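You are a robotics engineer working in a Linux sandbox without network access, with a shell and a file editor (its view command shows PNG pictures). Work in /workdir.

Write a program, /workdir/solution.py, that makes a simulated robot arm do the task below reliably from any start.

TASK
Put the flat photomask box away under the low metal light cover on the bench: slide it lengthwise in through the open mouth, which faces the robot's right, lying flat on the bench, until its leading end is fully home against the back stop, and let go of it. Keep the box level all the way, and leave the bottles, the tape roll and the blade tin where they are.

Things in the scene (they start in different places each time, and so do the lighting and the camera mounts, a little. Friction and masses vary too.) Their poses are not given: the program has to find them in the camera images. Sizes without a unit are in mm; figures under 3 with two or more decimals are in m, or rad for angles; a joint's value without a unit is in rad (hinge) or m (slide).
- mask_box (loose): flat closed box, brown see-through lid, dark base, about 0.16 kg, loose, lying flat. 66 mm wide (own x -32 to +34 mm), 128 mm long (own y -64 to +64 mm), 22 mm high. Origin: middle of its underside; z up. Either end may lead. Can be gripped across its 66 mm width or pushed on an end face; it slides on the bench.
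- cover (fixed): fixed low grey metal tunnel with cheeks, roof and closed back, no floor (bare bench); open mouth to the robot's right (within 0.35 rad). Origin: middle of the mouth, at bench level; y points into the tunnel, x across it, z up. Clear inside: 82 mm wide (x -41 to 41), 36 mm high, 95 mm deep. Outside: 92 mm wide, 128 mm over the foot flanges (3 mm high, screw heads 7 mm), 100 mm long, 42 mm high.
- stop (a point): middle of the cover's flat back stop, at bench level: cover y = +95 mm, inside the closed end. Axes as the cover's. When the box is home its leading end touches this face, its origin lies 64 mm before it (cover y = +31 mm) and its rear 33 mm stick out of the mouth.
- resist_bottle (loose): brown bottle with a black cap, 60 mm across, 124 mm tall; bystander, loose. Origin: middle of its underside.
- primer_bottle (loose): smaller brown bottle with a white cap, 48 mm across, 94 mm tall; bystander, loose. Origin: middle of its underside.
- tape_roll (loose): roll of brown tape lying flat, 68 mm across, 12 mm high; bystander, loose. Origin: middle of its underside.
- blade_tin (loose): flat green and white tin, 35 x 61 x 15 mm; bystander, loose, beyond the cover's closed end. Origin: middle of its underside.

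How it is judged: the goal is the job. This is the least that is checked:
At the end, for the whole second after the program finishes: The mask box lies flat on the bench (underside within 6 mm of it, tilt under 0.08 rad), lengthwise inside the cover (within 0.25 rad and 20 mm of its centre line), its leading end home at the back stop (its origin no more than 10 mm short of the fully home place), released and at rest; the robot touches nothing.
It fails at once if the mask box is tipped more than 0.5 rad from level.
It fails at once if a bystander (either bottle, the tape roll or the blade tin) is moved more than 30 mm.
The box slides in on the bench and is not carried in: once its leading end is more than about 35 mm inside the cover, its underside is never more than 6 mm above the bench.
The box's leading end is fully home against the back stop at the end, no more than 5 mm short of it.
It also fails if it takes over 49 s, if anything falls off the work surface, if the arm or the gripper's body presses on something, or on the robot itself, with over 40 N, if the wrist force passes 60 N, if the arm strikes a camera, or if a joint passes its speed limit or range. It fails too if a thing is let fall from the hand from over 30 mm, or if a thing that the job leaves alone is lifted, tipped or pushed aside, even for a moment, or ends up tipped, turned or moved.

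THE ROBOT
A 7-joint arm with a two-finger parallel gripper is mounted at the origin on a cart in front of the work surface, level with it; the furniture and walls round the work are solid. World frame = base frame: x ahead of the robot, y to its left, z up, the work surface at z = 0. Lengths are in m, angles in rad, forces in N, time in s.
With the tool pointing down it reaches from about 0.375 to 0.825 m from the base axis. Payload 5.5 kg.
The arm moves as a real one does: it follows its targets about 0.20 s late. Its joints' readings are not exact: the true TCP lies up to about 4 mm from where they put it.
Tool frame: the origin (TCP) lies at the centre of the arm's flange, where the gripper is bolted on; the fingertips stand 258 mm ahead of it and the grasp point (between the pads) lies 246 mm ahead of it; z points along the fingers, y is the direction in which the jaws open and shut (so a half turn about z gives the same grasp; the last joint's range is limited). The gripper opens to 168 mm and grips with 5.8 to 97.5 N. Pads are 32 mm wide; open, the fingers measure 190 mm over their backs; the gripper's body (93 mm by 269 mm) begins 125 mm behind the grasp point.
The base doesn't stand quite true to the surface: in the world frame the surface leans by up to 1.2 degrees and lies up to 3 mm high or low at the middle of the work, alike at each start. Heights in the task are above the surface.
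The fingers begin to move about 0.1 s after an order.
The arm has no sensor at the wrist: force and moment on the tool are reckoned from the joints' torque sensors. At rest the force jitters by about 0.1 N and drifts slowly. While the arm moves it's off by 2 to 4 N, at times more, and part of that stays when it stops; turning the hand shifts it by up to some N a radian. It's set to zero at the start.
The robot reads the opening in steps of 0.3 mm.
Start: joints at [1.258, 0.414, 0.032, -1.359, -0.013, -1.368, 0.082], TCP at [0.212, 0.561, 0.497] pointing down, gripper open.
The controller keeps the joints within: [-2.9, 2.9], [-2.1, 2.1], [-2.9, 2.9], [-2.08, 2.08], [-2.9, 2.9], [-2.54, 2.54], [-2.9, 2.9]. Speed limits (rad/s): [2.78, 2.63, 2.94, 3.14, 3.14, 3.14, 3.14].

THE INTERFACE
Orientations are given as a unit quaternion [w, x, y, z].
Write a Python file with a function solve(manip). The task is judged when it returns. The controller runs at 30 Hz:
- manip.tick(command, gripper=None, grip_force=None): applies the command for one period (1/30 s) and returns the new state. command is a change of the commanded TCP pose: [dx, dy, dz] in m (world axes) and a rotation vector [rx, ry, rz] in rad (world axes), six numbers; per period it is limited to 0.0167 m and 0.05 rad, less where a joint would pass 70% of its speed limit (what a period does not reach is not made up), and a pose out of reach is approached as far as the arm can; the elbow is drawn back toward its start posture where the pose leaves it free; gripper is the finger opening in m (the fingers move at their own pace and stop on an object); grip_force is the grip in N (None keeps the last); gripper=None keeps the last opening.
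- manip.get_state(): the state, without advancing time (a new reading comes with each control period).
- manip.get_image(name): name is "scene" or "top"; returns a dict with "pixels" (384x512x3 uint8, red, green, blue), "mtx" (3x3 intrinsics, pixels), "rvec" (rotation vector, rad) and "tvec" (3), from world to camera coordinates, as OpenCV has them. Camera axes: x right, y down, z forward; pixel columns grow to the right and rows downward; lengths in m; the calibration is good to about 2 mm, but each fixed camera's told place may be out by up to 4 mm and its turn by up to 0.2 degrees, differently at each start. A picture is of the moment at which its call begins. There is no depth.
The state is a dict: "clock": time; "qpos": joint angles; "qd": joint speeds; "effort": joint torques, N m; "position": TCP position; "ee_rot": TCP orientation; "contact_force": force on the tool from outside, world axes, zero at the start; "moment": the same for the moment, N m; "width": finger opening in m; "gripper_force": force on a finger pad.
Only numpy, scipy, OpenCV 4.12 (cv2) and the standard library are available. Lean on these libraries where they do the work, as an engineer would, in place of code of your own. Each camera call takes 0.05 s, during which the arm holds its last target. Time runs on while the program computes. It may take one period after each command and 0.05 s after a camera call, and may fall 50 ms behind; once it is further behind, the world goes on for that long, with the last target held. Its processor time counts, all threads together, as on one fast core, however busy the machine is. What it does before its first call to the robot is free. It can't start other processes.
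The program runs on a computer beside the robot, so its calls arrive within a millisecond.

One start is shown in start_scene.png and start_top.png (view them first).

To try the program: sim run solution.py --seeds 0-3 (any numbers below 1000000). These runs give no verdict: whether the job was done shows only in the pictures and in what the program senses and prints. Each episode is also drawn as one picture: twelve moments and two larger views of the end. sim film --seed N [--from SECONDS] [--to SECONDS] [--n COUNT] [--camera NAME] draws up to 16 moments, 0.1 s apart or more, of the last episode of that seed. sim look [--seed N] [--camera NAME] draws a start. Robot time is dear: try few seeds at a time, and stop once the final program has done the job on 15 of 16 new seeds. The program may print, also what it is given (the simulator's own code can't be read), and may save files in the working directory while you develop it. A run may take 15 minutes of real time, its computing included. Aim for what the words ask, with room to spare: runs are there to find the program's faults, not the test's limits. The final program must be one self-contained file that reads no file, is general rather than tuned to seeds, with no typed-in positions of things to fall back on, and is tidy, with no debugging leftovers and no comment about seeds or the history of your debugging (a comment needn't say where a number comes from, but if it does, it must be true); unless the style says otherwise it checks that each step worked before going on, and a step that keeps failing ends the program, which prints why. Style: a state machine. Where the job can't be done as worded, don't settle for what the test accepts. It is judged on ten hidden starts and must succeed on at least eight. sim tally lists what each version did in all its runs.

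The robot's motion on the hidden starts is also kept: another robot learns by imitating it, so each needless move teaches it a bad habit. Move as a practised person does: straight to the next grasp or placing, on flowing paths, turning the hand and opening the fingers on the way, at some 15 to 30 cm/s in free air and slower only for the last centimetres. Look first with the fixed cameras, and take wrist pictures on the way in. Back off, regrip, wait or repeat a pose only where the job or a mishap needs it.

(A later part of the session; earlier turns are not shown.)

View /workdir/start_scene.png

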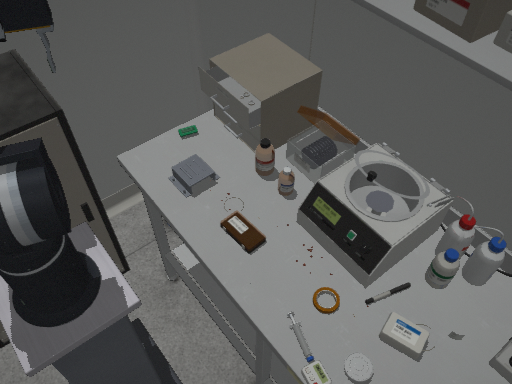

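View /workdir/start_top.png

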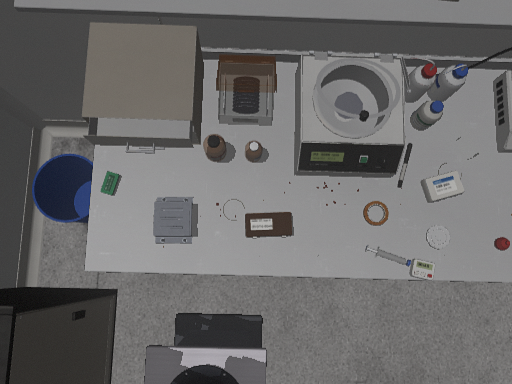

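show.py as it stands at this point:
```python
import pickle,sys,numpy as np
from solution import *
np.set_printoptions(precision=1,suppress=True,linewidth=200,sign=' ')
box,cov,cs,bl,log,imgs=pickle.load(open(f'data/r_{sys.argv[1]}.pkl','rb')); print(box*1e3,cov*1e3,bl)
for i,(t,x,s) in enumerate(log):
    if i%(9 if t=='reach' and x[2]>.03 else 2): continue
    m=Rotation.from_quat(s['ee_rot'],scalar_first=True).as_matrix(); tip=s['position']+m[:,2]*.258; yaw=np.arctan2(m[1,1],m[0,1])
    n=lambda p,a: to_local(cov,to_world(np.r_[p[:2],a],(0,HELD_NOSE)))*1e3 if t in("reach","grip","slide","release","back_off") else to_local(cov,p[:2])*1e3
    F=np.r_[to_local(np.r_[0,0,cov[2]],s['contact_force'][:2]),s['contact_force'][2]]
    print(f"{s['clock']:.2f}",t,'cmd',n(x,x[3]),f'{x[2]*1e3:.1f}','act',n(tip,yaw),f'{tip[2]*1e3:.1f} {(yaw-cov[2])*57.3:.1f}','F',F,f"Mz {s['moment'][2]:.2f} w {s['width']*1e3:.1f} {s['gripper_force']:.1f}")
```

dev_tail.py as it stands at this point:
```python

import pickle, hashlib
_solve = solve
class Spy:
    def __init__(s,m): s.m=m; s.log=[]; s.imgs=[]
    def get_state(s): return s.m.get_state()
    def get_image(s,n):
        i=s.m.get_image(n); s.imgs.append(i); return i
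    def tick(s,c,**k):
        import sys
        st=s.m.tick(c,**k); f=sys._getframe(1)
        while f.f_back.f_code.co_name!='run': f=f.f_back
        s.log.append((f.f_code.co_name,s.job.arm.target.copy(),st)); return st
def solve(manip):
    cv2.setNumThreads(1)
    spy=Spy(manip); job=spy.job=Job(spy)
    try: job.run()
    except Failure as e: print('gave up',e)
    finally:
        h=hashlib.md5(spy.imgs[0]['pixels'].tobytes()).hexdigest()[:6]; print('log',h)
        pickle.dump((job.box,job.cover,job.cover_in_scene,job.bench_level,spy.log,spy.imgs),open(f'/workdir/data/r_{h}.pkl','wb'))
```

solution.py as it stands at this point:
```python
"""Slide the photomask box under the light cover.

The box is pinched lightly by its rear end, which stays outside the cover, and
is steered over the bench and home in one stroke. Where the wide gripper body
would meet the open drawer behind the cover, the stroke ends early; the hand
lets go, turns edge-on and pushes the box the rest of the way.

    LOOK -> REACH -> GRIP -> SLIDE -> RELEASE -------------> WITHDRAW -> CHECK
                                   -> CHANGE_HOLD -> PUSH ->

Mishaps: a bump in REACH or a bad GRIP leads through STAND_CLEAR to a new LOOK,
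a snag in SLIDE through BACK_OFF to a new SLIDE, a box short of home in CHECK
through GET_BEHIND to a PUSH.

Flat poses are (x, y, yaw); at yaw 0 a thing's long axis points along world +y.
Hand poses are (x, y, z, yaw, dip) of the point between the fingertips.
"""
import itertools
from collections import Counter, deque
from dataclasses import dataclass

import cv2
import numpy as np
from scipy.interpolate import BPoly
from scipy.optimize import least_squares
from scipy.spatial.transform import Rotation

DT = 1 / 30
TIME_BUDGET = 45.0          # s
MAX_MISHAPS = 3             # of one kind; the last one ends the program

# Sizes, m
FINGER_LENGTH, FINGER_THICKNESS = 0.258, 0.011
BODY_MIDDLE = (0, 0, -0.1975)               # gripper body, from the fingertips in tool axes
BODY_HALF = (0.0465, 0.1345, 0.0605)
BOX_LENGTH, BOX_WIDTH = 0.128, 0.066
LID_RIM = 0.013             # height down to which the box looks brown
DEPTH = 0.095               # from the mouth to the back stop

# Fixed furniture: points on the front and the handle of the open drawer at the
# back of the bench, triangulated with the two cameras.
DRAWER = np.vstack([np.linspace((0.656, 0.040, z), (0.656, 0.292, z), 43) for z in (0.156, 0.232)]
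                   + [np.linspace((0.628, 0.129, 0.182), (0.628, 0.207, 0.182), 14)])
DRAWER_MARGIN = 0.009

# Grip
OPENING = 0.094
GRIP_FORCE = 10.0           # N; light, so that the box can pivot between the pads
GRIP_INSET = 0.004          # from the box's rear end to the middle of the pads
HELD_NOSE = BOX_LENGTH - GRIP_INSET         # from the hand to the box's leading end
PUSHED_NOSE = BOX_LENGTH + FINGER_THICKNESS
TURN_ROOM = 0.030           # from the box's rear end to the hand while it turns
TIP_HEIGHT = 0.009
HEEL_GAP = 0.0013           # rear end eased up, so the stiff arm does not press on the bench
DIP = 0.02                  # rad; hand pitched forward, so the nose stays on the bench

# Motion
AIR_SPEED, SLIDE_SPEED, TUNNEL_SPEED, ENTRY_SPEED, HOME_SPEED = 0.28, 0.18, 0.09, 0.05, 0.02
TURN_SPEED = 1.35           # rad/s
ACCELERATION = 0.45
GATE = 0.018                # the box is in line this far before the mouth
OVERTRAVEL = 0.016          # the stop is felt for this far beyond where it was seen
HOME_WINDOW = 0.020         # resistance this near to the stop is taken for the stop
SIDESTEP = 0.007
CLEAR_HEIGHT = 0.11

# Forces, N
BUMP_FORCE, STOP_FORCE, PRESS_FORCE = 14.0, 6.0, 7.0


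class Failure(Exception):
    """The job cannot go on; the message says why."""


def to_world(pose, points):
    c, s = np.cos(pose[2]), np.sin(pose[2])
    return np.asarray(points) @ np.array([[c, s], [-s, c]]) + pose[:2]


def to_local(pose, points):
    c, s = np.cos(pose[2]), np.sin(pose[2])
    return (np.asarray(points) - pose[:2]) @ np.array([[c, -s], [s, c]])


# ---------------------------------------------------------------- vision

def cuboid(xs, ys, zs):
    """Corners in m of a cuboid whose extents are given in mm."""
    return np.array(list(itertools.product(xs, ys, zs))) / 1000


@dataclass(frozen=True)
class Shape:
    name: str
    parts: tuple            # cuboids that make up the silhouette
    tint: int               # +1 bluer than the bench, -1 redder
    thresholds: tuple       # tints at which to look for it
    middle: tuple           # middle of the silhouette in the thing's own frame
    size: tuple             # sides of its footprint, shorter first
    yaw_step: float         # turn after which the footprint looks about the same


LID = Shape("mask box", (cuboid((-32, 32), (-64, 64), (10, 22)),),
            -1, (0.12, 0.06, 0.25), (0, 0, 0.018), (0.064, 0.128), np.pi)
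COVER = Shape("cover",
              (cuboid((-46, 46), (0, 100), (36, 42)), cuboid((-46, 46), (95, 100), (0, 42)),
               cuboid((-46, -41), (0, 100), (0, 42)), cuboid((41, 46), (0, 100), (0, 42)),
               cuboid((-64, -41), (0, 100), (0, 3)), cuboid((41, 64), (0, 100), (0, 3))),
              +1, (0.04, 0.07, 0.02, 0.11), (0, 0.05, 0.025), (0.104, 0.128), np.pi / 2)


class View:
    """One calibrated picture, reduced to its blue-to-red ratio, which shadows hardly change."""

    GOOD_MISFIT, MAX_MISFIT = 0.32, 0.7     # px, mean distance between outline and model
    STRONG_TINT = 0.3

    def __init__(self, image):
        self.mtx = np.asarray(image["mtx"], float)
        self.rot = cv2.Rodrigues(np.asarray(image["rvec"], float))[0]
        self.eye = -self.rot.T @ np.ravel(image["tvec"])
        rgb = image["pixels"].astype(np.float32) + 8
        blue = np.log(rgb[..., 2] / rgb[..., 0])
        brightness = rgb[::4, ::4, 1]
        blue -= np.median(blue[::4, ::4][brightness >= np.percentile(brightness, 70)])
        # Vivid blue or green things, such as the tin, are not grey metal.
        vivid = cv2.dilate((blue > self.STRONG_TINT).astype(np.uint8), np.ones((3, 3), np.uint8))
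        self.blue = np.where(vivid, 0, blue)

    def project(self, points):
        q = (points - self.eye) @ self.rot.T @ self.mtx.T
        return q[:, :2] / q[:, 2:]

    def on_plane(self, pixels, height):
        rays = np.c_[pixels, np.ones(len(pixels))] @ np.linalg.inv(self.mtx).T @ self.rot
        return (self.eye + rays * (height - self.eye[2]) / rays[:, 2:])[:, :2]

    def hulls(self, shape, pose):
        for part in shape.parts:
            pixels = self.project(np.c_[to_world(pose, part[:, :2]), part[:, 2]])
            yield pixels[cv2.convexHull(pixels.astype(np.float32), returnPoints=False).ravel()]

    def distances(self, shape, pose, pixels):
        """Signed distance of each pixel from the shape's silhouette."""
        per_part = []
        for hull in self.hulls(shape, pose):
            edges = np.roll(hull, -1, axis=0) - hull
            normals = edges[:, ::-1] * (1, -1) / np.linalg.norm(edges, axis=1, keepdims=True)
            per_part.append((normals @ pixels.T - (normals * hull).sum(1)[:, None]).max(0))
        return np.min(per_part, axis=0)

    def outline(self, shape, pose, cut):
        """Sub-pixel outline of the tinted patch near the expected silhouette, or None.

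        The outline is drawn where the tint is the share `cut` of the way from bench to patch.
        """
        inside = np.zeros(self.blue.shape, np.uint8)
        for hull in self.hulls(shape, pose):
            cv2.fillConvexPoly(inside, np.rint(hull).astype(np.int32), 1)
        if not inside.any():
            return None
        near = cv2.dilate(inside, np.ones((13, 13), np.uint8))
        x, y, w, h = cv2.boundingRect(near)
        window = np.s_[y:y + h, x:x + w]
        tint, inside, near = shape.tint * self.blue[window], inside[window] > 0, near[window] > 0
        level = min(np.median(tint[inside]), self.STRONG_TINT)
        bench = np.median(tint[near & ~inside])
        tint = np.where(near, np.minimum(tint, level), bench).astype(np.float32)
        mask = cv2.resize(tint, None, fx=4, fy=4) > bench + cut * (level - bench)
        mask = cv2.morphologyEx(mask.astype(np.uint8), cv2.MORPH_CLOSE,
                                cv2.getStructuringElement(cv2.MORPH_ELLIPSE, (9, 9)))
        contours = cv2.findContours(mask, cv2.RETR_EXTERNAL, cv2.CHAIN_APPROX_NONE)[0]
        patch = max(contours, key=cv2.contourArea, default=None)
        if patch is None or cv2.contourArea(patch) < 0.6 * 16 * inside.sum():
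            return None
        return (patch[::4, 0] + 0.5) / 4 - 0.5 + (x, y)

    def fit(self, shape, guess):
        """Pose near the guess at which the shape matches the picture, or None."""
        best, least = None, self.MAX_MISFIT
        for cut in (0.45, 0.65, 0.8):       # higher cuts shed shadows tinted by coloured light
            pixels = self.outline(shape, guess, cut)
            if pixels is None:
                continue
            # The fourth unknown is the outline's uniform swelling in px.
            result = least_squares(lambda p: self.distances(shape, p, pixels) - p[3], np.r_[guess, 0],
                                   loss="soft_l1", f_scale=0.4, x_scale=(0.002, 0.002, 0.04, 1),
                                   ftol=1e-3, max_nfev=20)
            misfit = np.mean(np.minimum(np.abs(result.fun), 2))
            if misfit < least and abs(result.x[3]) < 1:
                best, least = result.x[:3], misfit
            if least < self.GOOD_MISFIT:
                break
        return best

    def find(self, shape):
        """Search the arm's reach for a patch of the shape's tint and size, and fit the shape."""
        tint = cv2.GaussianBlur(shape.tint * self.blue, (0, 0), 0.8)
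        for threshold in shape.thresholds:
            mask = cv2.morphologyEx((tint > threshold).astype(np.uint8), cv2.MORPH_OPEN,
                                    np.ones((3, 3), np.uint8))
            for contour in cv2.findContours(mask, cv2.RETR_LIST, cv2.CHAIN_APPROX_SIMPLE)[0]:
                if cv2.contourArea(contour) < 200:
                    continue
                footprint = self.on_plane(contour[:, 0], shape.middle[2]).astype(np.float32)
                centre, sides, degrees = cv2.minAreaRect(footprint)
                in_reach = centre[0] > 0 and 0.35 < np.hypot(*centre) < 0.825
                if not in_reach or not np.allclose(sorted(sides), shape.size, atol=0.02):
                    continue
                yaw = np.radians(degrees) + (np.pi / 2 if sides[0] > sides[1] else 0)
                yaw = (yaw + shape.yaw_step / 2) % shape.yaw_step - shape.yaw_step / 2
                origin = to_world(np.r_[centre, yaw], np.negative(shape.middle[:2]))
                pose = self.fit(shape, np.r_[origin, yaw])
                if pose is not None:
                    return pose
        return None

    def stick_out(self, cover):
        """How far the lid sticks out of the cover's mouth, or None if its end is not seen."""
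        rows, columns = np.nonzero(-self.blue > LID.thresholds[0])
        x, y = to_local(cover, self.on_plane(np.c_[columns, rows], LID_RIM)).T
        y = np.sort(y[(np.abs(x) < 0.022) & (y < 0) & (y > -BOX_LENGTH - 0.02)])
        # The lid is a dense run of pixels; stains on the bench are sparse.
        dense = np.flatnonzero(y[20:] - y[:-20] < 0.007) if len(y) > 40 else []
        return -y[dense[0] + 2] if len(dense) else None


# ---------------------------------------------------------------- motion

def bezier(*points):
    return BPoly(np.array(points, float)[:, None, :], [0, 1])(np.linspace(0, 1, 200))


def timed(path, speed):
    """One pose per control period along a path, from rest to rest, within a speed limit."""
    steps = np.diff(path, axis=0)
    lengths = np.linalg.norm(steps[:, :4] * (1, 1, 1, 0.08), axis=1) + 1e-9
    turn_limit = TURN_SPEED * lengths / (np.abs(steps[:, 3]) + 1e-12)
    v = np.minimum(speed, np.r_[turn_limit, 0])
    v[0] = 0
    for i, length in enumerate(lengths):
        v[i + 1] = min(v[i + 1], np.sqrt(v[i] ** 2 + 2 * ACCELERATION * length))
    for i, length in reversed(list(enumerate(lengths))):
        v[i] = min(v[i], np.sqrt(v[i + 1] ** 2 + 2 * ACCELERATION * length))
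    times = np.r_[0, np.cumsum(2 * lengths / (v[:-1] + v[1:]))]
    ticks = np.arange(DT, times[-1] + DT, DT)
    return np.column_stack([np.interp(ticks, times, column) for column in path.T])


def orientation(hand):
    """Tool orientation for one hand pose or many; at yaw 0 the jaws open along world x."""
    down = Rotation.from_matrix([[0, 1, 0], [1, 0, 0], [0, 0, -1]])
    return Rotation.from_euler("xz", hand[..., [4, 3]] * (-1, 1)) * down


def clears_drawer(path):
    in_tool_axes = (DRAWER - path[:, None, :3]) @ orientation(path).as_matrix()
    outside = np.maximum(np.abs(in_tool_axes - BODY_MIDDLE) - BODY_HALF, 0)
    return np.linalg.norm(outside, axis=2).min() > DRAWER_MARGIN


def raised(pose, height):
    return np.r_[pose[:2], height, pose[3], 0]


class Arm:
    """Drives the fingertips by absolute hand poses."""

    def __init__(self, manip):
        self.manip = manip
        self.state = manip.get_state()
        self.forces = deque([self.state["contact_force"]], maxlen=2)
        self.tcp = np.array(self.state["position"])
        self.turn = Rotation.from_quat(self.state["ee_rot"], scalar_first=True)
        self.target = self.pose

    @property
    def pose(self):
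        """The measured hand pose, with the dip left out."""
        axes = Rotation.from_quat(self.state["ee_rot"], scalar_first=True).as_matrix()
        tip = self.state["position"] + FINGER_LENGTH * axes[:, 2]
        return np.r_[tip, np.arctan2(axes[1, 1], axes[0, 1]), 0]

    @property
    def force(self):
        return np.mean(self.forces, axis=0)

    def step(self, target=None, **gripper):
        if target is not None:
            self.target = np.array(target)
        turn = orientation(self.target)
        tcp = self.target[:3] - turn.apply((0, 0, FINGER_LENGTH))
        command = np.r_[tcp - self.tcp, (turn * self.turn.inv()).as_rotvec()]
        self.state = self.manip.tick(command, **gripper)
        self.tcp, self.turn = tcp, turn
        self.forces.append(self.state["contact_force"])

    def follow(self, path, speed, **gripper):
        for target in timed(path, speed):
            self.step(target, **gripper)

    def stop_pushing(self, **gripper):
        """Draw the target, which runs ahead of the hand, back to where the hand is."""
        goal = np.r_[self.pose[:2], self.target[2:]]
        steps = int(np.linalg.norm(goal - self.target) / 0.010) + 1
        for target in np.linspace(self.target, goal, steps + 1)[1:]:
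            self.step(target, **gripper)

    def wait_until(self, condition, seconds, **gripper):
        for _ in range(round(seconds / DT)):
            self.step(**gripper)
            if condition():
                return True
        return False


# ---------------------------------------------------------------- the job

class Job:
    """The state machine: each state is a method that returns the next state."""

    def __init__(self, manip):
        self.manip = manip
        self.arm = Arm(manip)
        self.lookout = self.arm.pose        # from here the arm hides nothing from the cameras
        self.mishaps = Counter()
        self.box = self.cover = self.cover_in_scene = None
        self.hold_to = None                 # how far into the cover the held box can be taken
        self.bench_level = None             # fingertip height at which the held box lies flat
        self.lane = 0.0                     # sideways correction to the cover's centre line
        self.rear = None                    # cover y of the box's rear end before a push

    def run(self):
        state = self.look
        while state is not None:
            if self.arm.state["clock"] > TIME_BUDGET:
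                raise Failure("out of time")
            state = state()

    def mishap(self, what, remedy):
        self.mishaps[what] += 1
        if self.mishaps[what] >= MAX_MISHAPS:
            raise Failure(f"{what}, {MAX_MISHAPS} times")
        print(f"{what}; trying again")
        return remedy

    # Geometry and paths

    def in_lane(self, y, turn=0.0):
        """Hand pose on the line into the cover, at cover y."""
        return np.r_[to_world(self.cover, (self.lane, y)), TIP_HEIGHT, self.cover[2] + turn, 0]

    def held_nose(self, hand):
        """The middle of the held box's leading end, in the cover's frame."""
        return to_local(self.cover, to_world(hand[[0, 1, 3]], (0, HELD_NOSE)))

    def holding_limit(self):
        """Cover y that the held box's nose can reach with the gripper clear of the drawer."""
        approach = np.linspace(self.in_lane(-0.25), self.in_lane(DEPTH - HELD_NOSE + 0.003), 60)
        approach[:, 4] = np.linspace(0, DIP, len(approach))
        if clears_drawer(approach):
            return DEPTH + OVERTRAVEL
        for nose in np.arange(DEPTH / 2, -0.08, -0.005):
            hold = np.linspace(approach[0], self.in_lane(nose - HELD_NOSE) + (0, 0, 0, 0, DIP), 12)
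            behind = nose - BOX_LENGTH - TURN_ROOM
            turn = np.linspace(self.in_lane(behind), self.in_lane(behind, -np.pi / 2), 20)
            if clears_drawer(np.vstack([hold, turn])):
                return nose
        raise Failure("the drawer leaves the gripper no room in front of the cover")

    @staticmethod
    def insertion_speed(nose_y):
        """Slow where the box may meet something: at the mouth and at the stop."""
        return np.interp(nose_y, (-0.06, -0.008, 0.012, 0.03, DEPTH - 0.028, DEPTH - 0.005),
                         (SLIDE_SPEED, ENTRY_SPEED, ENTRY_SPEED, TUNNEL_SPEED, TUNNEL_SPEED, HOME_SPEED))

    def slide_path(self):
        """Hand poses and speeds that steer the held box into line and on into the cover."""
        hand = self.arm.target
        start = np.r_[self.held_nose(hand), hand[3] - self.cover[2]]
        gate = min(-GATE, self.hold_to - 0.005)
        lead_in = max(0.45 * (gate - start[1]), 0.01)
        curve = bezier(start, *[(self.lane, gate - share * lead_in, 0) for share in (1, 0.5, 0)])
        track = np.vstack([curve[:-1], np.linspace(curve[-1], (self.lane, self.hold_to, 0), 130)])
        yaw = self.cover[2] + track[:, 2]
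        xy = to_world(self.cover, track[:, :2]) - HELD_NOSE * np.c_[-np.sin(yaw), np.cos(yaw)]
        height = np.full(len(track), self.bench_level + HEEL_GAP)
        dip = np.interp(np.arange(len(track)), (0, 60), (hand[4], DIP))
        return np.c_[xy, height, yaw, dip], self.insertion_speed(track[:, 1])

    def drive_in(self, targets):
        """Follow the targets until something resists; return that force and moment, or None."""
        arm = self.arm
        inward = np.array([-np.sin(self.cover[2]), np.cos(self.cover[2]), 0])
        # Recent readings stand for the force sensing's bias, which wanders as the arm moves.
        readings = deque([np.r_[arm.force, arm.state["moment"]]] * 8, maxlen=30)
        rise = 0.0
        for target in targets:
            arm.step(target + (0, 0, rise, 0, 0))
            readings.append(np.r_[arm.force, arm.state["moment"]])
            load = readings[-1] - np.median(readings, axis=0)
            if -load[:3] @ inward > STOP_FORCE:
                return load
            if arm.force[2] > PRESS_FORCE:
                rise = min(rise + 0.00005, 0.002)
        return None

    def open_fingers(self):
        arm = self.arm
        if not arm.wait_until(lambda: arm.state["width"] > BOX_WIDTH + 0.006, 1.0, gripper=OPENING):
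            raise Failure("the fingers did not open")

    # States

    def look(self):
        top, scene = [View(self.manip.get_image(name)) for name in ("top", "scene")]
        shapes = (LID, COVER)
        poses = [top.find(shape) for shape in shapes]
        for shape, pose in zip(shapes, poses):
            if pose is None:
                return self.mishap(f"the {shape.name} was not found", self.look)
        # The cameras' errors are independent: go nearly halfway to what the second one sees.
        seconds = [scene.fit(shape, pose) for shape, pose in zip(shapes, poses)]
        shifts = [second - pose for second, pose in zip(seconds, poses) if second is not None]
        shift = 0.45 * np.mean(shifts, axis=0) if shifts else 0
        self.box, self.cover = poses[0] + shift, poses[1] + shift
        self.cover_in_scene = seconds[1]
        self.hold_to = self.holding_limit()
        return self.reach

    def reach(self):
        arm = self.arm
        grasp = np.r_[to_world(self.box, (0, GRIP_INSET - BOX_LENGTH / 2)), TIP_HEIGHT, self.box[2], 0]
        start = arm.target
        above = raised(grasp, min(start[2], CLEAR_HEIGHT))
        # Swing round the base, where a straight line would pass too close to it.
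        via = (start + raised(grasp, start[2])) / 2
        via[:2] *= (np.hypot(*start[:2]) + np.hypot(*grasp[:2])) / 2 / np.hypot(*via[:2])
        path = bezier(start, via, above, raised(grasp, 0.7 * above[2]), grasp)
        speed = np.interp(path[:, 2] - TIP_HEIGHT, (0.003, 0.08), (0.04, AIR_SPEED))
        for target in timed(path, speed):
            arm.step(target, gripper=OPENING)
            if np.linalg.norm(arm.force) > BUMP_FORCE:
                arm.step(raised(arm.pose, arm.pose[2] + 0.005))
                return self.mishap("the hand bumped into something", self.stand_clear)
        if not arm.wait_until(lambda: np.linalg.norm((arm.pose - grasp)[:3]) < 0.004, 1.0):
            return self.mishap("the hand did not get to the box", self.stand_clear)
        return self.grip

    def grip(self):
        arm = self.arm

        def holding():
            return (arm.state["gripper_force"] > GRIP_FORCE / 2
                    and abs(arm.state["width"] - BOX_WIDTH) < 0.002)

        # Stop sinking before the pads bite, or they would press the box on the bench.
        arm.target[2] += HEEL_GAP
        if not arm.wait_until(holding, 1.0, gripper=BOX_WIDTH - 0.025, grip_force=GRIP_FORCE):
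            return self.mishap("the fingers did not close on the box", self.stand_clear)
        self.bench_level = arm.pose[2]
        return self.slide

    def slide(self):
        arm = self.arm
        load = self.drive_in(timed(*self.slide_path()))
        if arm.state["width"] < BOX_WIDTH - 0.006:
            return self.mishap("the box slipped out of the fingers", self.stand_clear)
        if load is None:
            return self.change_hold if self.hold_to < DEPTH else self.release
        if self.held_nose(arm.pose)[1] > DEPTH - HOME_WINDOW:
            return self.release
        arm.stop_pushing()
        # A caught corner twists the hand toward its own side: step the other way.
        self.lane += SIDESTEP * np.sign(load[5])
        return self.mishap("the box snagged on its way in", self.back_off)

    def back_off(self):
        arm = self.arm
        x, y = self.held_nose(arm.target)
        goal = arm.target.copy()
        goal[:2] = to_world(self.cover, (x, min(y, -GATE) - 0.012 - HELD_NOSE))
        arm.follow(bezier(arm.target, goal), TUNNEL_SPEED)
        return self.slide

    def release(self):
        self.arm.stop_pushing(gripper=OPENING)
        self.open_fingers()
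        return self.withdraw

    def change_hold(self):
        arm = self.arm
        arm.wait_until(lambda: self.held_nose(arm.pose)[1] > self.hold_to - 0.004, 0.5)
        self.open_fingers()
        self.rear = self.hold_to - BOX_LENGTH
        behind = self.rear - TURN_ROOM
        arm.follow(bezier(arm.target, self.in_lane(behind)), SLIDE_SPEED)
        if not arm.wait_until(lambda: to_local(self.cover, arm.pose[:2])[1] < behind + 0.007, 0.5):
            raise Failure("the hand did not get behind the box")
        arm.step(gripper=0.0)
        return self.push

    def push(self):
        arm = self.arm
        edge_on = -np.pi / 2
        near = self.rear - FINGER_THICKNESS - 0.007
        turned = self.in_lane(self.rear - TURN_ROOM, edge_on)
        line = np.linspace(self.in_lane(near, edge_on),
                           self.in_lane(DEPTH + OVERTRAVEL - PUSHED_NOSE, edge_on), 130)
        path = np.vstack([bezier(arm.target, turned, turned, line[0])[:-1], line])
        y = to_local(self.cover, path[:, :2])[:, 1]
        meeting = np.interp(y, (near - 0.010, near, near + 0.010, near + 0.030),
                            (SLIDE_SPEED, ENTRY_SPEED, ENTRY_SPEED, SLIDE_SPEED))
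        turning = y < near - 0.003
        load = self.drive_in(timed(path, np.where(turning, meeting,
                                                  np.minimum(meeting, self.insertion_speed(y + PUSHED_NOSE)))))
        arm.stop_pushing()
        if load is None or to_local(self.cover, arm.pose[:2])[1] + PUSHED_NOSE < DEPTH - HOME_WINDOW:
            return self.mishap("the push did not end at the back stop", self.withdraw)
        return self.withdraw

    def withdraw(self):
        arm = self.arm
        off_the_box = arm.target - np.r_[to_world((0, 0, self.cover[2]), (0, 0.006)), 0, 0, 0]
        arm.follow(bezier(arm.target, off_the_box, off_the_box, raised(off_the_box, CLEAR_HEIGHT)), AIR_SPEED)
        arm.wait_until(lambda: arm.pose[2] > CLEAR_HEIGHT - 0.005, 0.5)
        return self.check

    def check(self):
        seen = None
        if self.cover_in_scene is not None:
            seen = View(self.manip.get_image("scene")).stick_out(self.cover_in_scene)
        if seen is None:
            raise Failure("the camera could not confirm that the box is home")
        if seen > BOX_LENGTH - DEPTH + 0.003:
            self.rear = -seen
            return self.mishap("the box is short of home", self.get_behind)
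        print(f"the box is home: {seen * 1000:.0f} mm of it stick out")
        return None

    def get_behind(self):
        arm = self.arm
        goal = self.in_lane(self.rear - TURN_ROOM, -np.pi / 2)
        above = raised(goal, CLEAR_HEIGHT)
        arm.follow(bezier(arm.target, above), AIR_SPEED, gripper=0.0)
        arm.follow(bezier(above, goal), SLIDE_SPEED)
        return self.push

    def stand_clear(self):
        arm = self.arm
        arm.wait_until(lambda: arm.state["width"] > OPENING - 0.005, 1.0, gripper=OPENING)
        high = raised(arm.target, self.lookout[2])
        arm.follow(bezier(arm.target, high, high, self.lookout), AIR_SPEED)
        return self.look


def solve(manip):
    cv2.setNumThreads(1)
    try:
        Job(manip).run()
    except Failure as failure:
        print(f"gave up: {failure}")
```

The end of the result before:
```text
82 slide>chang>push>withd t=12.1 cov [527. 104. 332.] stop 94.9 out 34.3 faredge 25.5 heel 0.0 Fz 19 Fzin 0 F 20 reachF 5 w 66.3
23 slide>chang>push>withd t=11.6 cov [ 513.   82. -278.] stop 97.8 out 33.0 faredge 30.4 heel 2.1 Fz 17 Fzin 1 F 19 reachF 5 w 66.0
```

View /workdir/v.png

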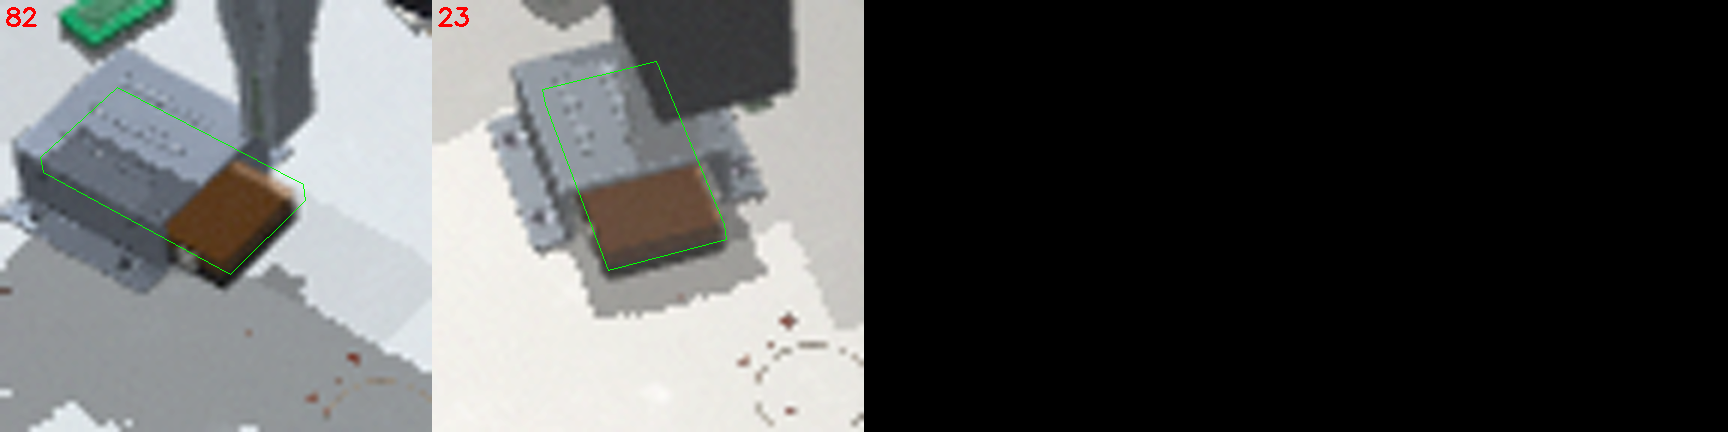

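```bash
cd /workdir; python3 - <<'E'
s=open('solution.py').read()
def rep(a,b):
    global s
    assert s.count(a)==1,a
    s=s.replace(a,b)
rep("        arm.target[2] += HEEL_GAP\n","        arm.target[2] += 2 * HEEL_GAP\n")
rep('''    def drive_in(self, targets):
        """Follow the targets until something resists; return that force and moment, or None."""''','''    def drive_in(self, targets, nose_ahead):
        """Follow the targets until something resists; return that force and moment, or None."""''')
rep('''            if -load[:3] @ inward > STOP_FORCE:
''','''            at_cover = to_local(self.cover, arm.pose[:2])[1] + nose_ahead > -GATE
            if -load[:3] @ inward > (STOP_FORCE if at_cover else BUMP_FORCE):
''')
rep("            if arm.force[2] > PRESS_FORCE:","            if at_cover and arm.force[2] > PRESS_FORCE:")
rep("self.drive_in(timed(*self.slide_path()))","self.drive_in(timed(*self.slide_path()), HELD_NOSE)")
i=s.index("        meeting = np.interp"); j=s.index("        arm.stop_pushing()\n        if load is None or")
s=s[:i]+'''        meeting = np.interp(y - near, (-0.010, 0, 0.010, 0.030),
                            (SLIDE_SPEED, ENTRY_SPEED, ENTRY_SPEED, SLIDE_SPEED))
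        speed = np.where(y < near, meeting, np.minimum(meeting, self.insertion_speed(y + PUSHED_NOSE)))
        load = self.drive_in(timed(path, speed), PUSHED_NOSE)
'''+s[j:]
open('solution.py','w').write(s)
E
cat solution.py dev_tail.py > dev.py; sim run dev.py --seeds 200-207 > o.txt; grep -v -e 'log ' -e printed -e drawn o.txt; python3 summ.py
```

View /workdir/v.png

```text
seed 200: ran (11.05 s)
  peaks (forces smoothed over 0.04 s; joint_speed as a share of its limit): {'wrist_N': 13.99, 'joint_speed': 0.24}
    the box is home: 36 mm of it stick out
seed 201: ran (13.42 s)
  peaks (forces smoothed over 0.04 s; joint_speed as a share of its limit): {'wrist_N': 15.76, 'joint_speed': 0.39}
    the box is home: 34 mm of it stick out
seed 202: ran (11.12 s)
  peaks (forces smoothed over 0.04 s; joint_speed as a share of its limit): {'wrist_N': 13.28, 'joint_speed': 0.28}
    the box is home: 33 mm of it stick out
seed 203: ran (12.65 s)
  peaks (forces smoothed over 0.04 s; joint_speed as a share of its limit): {'wrist_N': 11.55, 'joint_speed': 0.39}
    the box is home: 34 mm of it stick out
seed 204: ran (11.75 s)
  peaks (forces smoothed over 0.04 s; joint_speed as a share of its limit): {'wrist_N': 13.36, 'joint_speed': 0.24}
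    the box is home: 34 mm of it stick out
seed 205: ran (13.75 s)
  peaks (forces smoothed over 0.04 s; joint_speed as a share of its limit): {'wrist_N': 12.3, 'joint_speed': 0.38}
    the box is home: 35 mm of it stick out
seed 206: ran (14.18 s)
  peaks (forces smoothed over 0.04 s; joint_speed as a share of its limit): {'wrist_N': 13.43, 'joint_speed': 0.39}
    the box is home: 32 mm of it stick out
seed 207: ran (11.05 s)
  peaks (forces smoothed over 0.04 s; joint_speed as a share of its limit): {'wrist_N': 19.08, 'joint_speed': 0.23}
    the box is home: 33 mm of it stick out
8 run
200 slide>relea>withd t=9.7 cov [ 509.   83. -229.] stop 96.5 out 35.5 faredge 28.6 heel 2.0 Fz 2 Fzin 1 F 15 reachF 5 w 66.0
201 slide>chang>push>withd t=12.1 cov [530.  72.  62.] stop 96.6 out 34.1 faredge 29.0 heel 1.8 Fz 4 Fzin 1 F 17 reachF 6 w 66.0
202 slide>relea>withd t=9.8 cov [494.  61. 131.] stop 97.2 out 33.2 faredge 29.2 heel 2.1 Fz 2 Fzin 0 F 14 reachF 5 w 66.0
203 slide>chang>push>withd t=11.3 cov [ 519.   55. -190.] stop 95.1 out 34.3 faredge 30.8 heel 2.1 Fz 5 Fzin 0 F 12 reachF 6 w 65.8
204 slide>relea>withd t=10.4 cov [ 506.   97. -196.] stop 99.2 out 33.7 faredge 31.6 heel 1.9 Fz 3 Fzin 2 F 16 reachF 4 w 65.8
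205 slide>chang>push>withd t=12.4 cov [ 523.   42. -216.] stop 96.5 out 34.7 faredge 27.2 heel 2.7 Fz 9 Fzin 2 F 15 reachF 5 w 66.3
206 slide>chang>push>withd t=12.8 cov [ 520.   55. -128.] stop 99.5 out 32.3 faredge 25.2 heel 1.9 Fz 9 Fzin 2 F 14 reachF 5 w 66.0
207 slide>relea>withd t=9.7 cov [489.  65.  47.] stop 96.8 out 33.3 faredge 27.6 heel 2.0 Fz 1 Fzin 0 F 21 reachF 5 w 65.8
```

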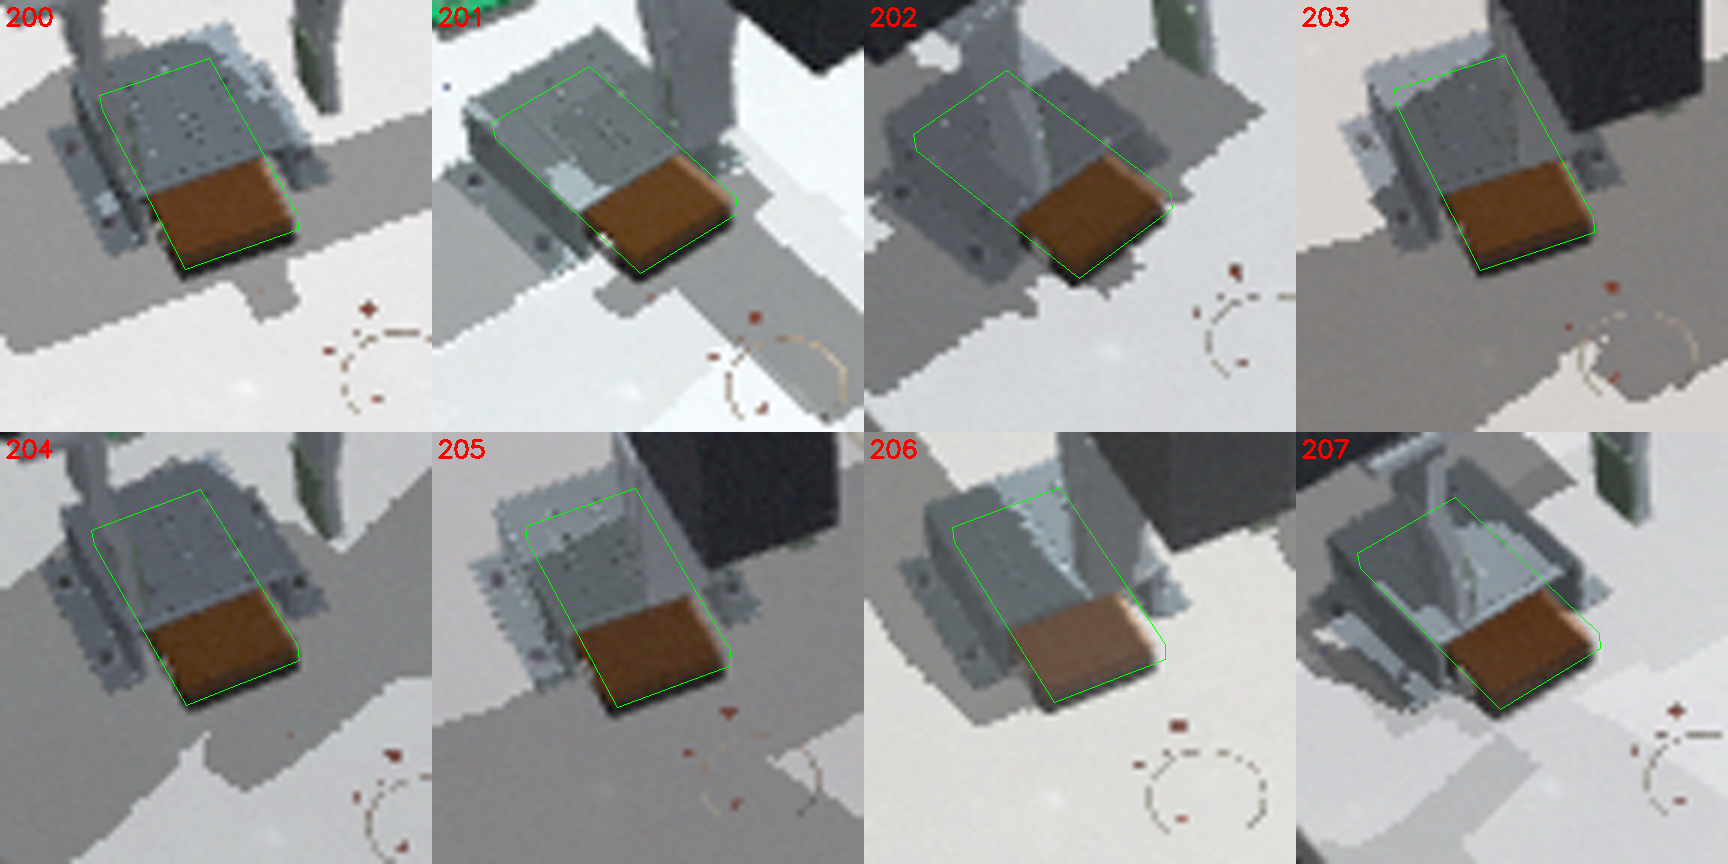

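```bash
cd /workdir; cat > t12.py <<'E'
import pickle,re,numpy as np
from solution import *
t=open('o.txt').read()
def fe(w,cs):
    r,c=np.nonzero(-w.blue>.12); x,yy=to_local(cs,w.on_plane(np.c_[c,r],.022)).T; k=(abs(x)<.05)&(yy>-.028)&(yy<0); return np.sort(x[k])[-3]*1e3
def ne(w,cs):
    r,c=np.nonzero(-w.blue>.12); x,yy=to_local(cs,w.on_plane(np.c_[c,r],.013)).T; k=(abs(x)<.05)&(yy>-.028)&(yy<0); return np.sort(x[k])[2]*1e3
R=[]
for h in re.findall(r'log (\w+)',t)+['362c0a','a2bc86','686ab4']:
    box,cov,cs,bl,log,imgs=pickle.load(open(f'data/r_{h}.pkl','rb'))
    v,w,e=View(imgs[0]),View(imgs[1]),View(imgs[-1]); p=w.fit(LID,v.find(LID)); c=np.r_[to_world(p,(0,-.031)),p[2]]
    R.append([fe(w,c),ne(w,c),fe(e,cs),ne(e,cs),w.stick_out(c)*1e3,e.stick_out(cs)*1e3,(cs-v.find(COVER))[0]*1e3]); print(h,np.round(R[-1],1))
print(np.mean(R,0).round(1),np.std(R,0).round(1))
E
python3 t12.py; python3 show.py $(awk '/log /{print $2}' o.txt | head -1) | tail -n 24
```

```text
3af3a4 [ 31.5 -31.8  28.6 -34.3  32.9  35.5   2.8]
37174a [ 30.2 -32.7  29.  -33.2  33.   34.1  -0.4]
8dcf66 [ 31.1 -33.   29.2 -35.   32.2  33.2  -6.4]
80fe0f [ 32.1 -32.   30.8 -32.4  33.7  34.3   7.6]
3b71f0 [ 31.2 -32.2  31.6 -31.3  33.3  33.7  -2.1]
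d748f6 [ 31.9 -32.1  27.2 -35.6  33.4  34.7   0.4]
e34f97 [ 30.2 -31.1  25.2 -34.6  31.8  32.3  -0.3]
82dac2 [ 31.2 -32.   27.6 -35.5  34.2  33.3   7.4]
362c0a [ 31.1 -31.   25.5 -37.3  33.9  34.3  -0.4]
a2bc86 [ 30.2 -31.7  30.4 -32.4  33.   33.   -1.8]
686ab4 [ 29.8 -31.8  30.7 -32.1  32.1  32.9  -3.7]
[ 31.  -31.9  28.7 -34.   33.   33.7   0.3] [0.7 0.6 2.1 1.8 0.7 0.9 4.1]
8.13 slide cmd [-0.  93.2] 11.4 act [  0.1  89.3] 11.9 -0.0 F [-0.6 -0.1  1.4] Mz -0.04 w 66.0 10.0
8.20 slide cmd [  0.   94.6] 11.4 act [  0.1  90.7] 11.9 -0.0 F [-0.4 -2.1 -0. ] Mz -0.32 w 66.0 10.0
8.27 slide cmd [-0.  95.9] 11.4 act [  0.2  92.1] 11.9 -0.0 F [-0.7 -0.9 -0.7] Mz -0.12 w 66.0 10.0
8.33 slide cmd [-0.  97.2] 11.4 act [  0.2  93.5] 11.9 -0.0 F [-0.9 -0.5 -0.9] Mz -0.09 w 66.0 10.0
8.40 slide cmd [-0.  98.6] 11.4 act [  0.1  94.9] 11.9 -0.0 F [ 0.6 -0.5 -1.9] Mz 0.00 w 66.0 10.0
8.47 slide cmd [  0.   99.9] 11.4 act [  0.1  96.2] 11.9 -0.0 F [ 1.1 -0.5 -2. ] Mz 0.10 w 66.0 10.0
8.53 slide cmd [   0.   101.2] 11.4 act [  0.1  96.5] 12.0 0.0 F [  3.7 -10.   -0.7] Mz 0.20 w 66.0 10.0
8.60 release cmd [  0.1  96.5] 11.4 act [  0.3  96.6] 12.0 -0.0 F [  4.6 -14.2  -1.3] Mz -0.02 w 66.0 10.1
8.67 release cmd [  0.1  96.5] 11.4 act [  0.2  97.2] 11.9 0.0 F [ 0.1  0.3 -0.2] Mz -0.04 w 68.6 0.0
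8.73 withdraw cmd [  0.1 -27.8] 11.4 act [ -0.  -25.8] 11.8 0.1 F [ 0.9 -1.1 -0.6] Mz -0.08 w 79.6 0.0
8.80 withdraw cmd [  0.1 -29.8] 11.7 act [ -0.2 -25. ] 11.6 0.2 F [ 0.7  1.7  0.1] Mz 0.26 w 90.1 0.0
8.87 withdraw cmd [  0.1 -31.8] 15.0 act [ -0.1 -25.1] 11.5 0.3 F [ 0.8  1.2  1.1] Mz 0.17 w 92.9 0.0
8.93 withdraw cmd [  0.1 -32.6] 20.9 act [  0.3 -26.3] 11.6 0.3 F [ 0.7  1.1  0.4] Mz 0.15 w 93.7 0.0
9.00 withdraw cmd [  0.1 -33. ] 28.9 act [  0.8 -28.1] 12.9 0.2 F [ 2.1  1.  -3. ] Mz 0.21 w 94.0 0.0
9.07 withdraw cmd [  0.1 -33.3] 38.9 act [ -0.3 -30. ] 16.4 0.1 F [ 0.8 -0.4 -4. ] Mz 0.01 w 94.0 0.0
9.13 withdraw cmd [  0.1 -33.4] 50.9 act [ -2.3 -31.6] 22.2 -0.0 F [-0.1 -1.4 -2. ] Mz -0.16 w 94.0 0.0
9.20 withdraw cmd [  0.1 -33.5] 64.6 act [ -3.7 -32.7] 30.5 0.0 F [-1.6 -1.1 -2.3] Mz -0.08 w 94.0 0.0
9.27 withdraw cmd [  0.1 -33.5] 77.1 act [ -3.2 -32.3] 41.4 0.1 F [ 0.8 -0.9 -0.5] Mz -0.07 w 94.0 0.0
9.33 withdraw cmd [  0.1 -33.5] 87.5 act [ -2.3 -31.6] 53.8 0.1 F [-0.6 -1.3 -2.7] Mz -0.24 w 94.0 0.0
9.40 withdraw cmd [  0.1 -33.5] 96.0 act [ -1.5 -31. ] 66.5 0.1 F [-0.2 -0.3 -0.3] Mz -0.06 w 94.0 0.0
9.47 withdraw cmd [  0.1 -33.5] 102.5 act [ -1.  -30.8] 78.3 0.1 F [ 0.2 -0.1 -0.6] Mz -0.01 w 94.0 0.0
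9.53 withdraw cmd [  0.1 -33.5] 107.0 act [ -0.6 -30.9] 88.5 0.1 F [ 0.1 -0.4 -1.1] Mz -0.10 w 94.0 0.0
9.60 withdraw cmd [  0.1 -33.5] 109.1 act [ -0.3 -31.4] 96.8 0.1 F [-1.  -0.8 -0.1] Mz -0.21 w 94.0 0.0
9.67 withdraw cmd [  0.1 -33.5] 110.0 act [  0.1 -32.1] 102.9 0.1 F [-1.8 -0.4 -1. ] Mz -0.18 w 94.0 0.0
```

```bash
cd /workdir; python3 - <<'E'
s=open('solution.py').read()
def rep(a,b):
    global s
    assert s.count(a)==1,a
    s=s.replace(a,b)
rep('''# Grip
''','''# Camera-to-arm calibration: the arm falls about 3 mm short, in x, of a place the cameras give.
ARM_OFFSET = np.array([0.003, 0, 0])

# Grip
''')
rep("        shift = 0.45 * np.mean(shifts, axis=0) if shifts else 0\n","        shift = ARM_OFFSET + (0.45 * np.mean(shifts, axis=0) if shifts else 0)\n")
rep("BOX_LENGTH - DEPTH + 0.003:","BOX_LENGTH - DEPTH + HOME_TOLERANCE:")
rep("SIDESTEP = 0.007\n","HOME_TOLERANCE = 0.004      # for the camera's check\nSIDESTEP = 0.007            # after a snag\n")
i=s.index("    def stop_pushing("); j=s.index("    def wait_until(")
s=s[:i]+'''    def halt(self, axes=2, **gripper):
        """Draw the target, which runs ahead, back to the hand in x and y (or x, y and z)."""
        goal = np.r_[self.pose[:axes], self.target[axes:]]
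        steps = int(np.linalg.norm(goal - self.target) / 0.014) + 1
        for target in np.linspace(self.target, goal, steps + 1)[1:]:
            self.step(target, **gripper)

'''+s[j:]
s=s.replace("stop_pushing","halt")
rep("arm.step(raised(arm.pose, arm.pose[2] + 0.005))","arm.halt(axes=3)")
open('solution.py','w').write(s)
E
cat > inj1.py <<'E'

_look=Job.look; N=[0]
def look(self):
    r=_look(self); N[0]+=1
    if N[0]==1: self.box[:2]=to_world(self.box,(0,-.035))
    self.lane=.013
    return r
Job.look=look
E
cat > inj2.py <<'E'

_look=Job.look
def look(self):
    r=_look(self); self.lane=-.013; return r
Job.look=look
_sp=Job.slide_path
def sp(self):
    p,v=_sp(self); return p[:-24],v[:-24]
Job.slide_path=sp
E
for k in 1 2; do cat solution.py inj$k.py dev_tail.py > dev.py; sim run dev.py --seeds $((k==1?202:207)) | tee o.txt;  python3 summ.py; python3 show.py $(awk '/log /{print $2}' o.txt) | grep -B6 -A3 back_off | head -14; done
```

```text
seed 202: ran (27.05 s)
  peaks (forces smoothed over 0.04 s; joint_speed as a share of its limit): {'wrist_N': 18.83, 'joint_speed': 0.39}
  printed:
    the fingers did not close on the box; trying again
    the box snagged on its way in; trying again
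    the box snagged on its way in; trying again
    the box is home: 33 mm of it stick out
    log 8dcf66
seed 202 drawn, picture: /workdir/pics/film_27_202.png
1 run
202 stand>reach>grip>slide>back_>slide>back_>slide>chang>push>withd t=25.7 cov [497.  61. 131.] stop 99.0 out 33.2 faredge 30.7 heel 2.3 Fz 9 Fzin 1 F 19 reachF 6 w 66.8
17.03 slide cmd [13.  -3.4] 11.6 act [ 13.  -13.2] 12.0 -0.0 F [-1.9  1.7 -0.7] Mz 0.22 w 65.8 10.0
17.10 slide cmd [13.  -0.1] 11.6 act [13.  -9.7] 12.1 -0.1 F [-1.1  0.4  0.3] Mz 0.09 w 65.8 10.0
17.17 slide cmd [ 13.    3.2] 11.6 act [13.  -6.8] 12.2 -0.1 F [-2.7 -0.5 -2.3] Mz 0.16 w 65.8 10.0
17.23 slide cmd [ 13.    6.6] 11.6 act [12.9 -4. ] 12.3 -0.2 F [-1.9 -2.2 -1.5] Mz 0.01 w 65.8 10.0
17.30 slide cmd [ 13.    9.9] 11.6 act [12.8 -1.2] 12.4 -0.2 F [ 0.5 -1.3 -0.8] Mz -0.08 w 65.8 10.0
17.37 slide cmd [ 13.   13.3] 11.6 act [ 12.7   1.6] 12.5 -0.2 F [-3.  -9.1 -1.9] Mz -0.00 w 65.8 10.0
17.43 back_off cmd [ 12.2   1.4] 11.6 act [ 12.2   3.2] 12.7 -0.2 F [ -3.9 -15.8  -1.6] Mz -0.02 w 66.0 10.1
17.50 back_off cmd [12.2 -0.6] 11.6 act [ 11.8   4.1] 12.8 -0.1 F [ -3.7 -15.8  -1.4] Mz -0.16 w 66.0 10.1
17.57 back_off cmd [12.2 -4.6] 11.6 act [ 11.7   3.8] 12.7 -0.0 F [-1.4 -1.  -0.8] Mz 0.01 w 66.0 10.0
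17.63 back_off cmd [ 12.2 -10.4] 11.6 act [ 11.2   2.7] 12.4 0.1 F [-1.9  1.8 -3.5] Mz 0.19 w 66.0 10.0
17.70 back_off cmd [ 12.2 -16.4] 11.6 act [ 10.7   0.1] 12.2 0.2 F [-1.4  2.6 -3.4] Mz 0.16 w 66.0 10.0
17.77 back_off cmd [ 12.2 -22.3] 11.6 act [11.3 -4.5] 12.6 0.2 F [-1.8  4.2 -3.1] Mz 0.27 w 66.0 10.0
17.83 back_off cmd [ 12.2 -26.9] 11.6 act [ 13.1 -10.5] 13.4 0.1 F [-2.2  3.3 -0.2] Mz 0.32 w 66.0 10.0
17.90 back_off cmd [ 12.2 -29.4] 11.6 act [ 14.5 -17.1] 13.7 -0.1 F [-2.7  2.5  0.5] Mz 0.37 w 66.0 10.0
seed 207: ran (11.23 s)
  peaks (forces smoothed over 0.04 s; joint_speed as a share of its limit): {'wrist_N': 23.24, 'joint_speed': 0.22}
  printed:
    the box snagged on its way in; trying again
    the box snagged on its way in; trying again
    gave up the box snagged on its way in, 3 times
    log 82dac2
seed 207 drawn, picture: /workdir/pics/film_28_207.png
1 run
6.47 slide cmd [-13.  -4.] 11.3 act [-13.  -13.9] 11.8 0.1 F [-0.8 -0.9 -2.4] Mz 0.03 w 66.0 10.0
6.53 slide cmd [-13.   -0.7] 11.3 act [-12.9  -9.9] 11.7 0.1 F [-0.7 -0.3 -1.7] Mz -0.03 w 66.0 10.0
6.60 slide cmd [-13.    2.7] 11.3 act [-12.9  -6.2] 11.7 0.1 F [ 0.5 -0.4 -1.1] Mz 0.03 w 66.0 10.0
6.67 slide cmd [-13.   6.] 11.3 act [-12.8  -2.7] 11.7 0.1 F [ 0.1 -0.9 -1.4] Mz 0.05 w 66.0 10.0
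6.73 slide cmd [-13.    9.3] 11.3 act [-12.8   0.7] 11.7 0.0 F [-2.1 -2.  -2.7] Mz -0.03 w 66.0 10.0
6.80 slide cmd [-13.   12.7] 11.3 act [-12.3   3.4] 11.8 0.1 F [  3.4 -22.2  -2.1] Mz -0.05 w 66.0 10.1
6.87 back_off cmd [-12.    3.1] 11.3 act [-10.6   4.9] 12.4 0.2 F [  6.6 -23.8  -2.7] Mz -0.06 w 66.3 10.2
6.93 back_off cmd [-12.    1.1] 11.3 act [-10.4   6.1] 12.6 0.2 F [  6.8 -21.8  -2.6] Mz -0.05 w 66.6 10.2
7.00 back_off cmd [-12.   -2.9] 11.3 act [-10.7   5.8] 12.6 0.3 F [ 2.3 -6.6 -3.3] Mz -0.05 w 66.3 10.0
7.07 back_off cmd [-12.   -8.6] 11.3 act [-11.2   4.8] 12.5 0.4 F [ 0.8  0.3 -2.8] Mz 0.08 w 66.3 9.9
7.13 back_off cmd [-12.  -14.6] 11.3 act [-11.9   2.3] 12.5 0.4 F [-1.8 -1.3 -2.8] Mz 0.02 w 66.3 9.9
7.20 back_off cmd [-12.  -20.6] 11.3 act [-12.2  -2. ] 12.7 0.4 F [-2.   0.6 -2.9] Mz -0.09 w 66.3 9.9
7.27 back_off cmd [-12.  -25.7] 11.3 act [-11.7  -7.8] 12.8 0.3 F [-1.2 -0.3 -2.1] Mz -0.03 w 66.3 9.9
7.33 back_off cmd [-12.  -28.9] 11.3 act [-11.3 -14.1] 12.6 0.2 F [-0.6  0.6 -0.7] Mz -0.08 w 66.3 9.9
Traceback (most recent call last):
  File "/workdir/summ.py", line 14, in <module>
    print(seed,'>'.join(s[:5] for s in seq[2:]),f"t={log[-1][2]['clock']:.1f} cov",np.round(cov*1e3),f"stop {1e3*(y[last]+(.124 if st[last]=='slide' else .139)):.1f} out {w.stick_out(cs)*1e3:.1f} faredge {xs[-3]*1e3:.1f}",
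                                                                                                                                                                           ~~~~~~~~~~~~~~~^~~~
TypeError: unsupported operand type(s) for *: 'NoneType' and 'float'
```

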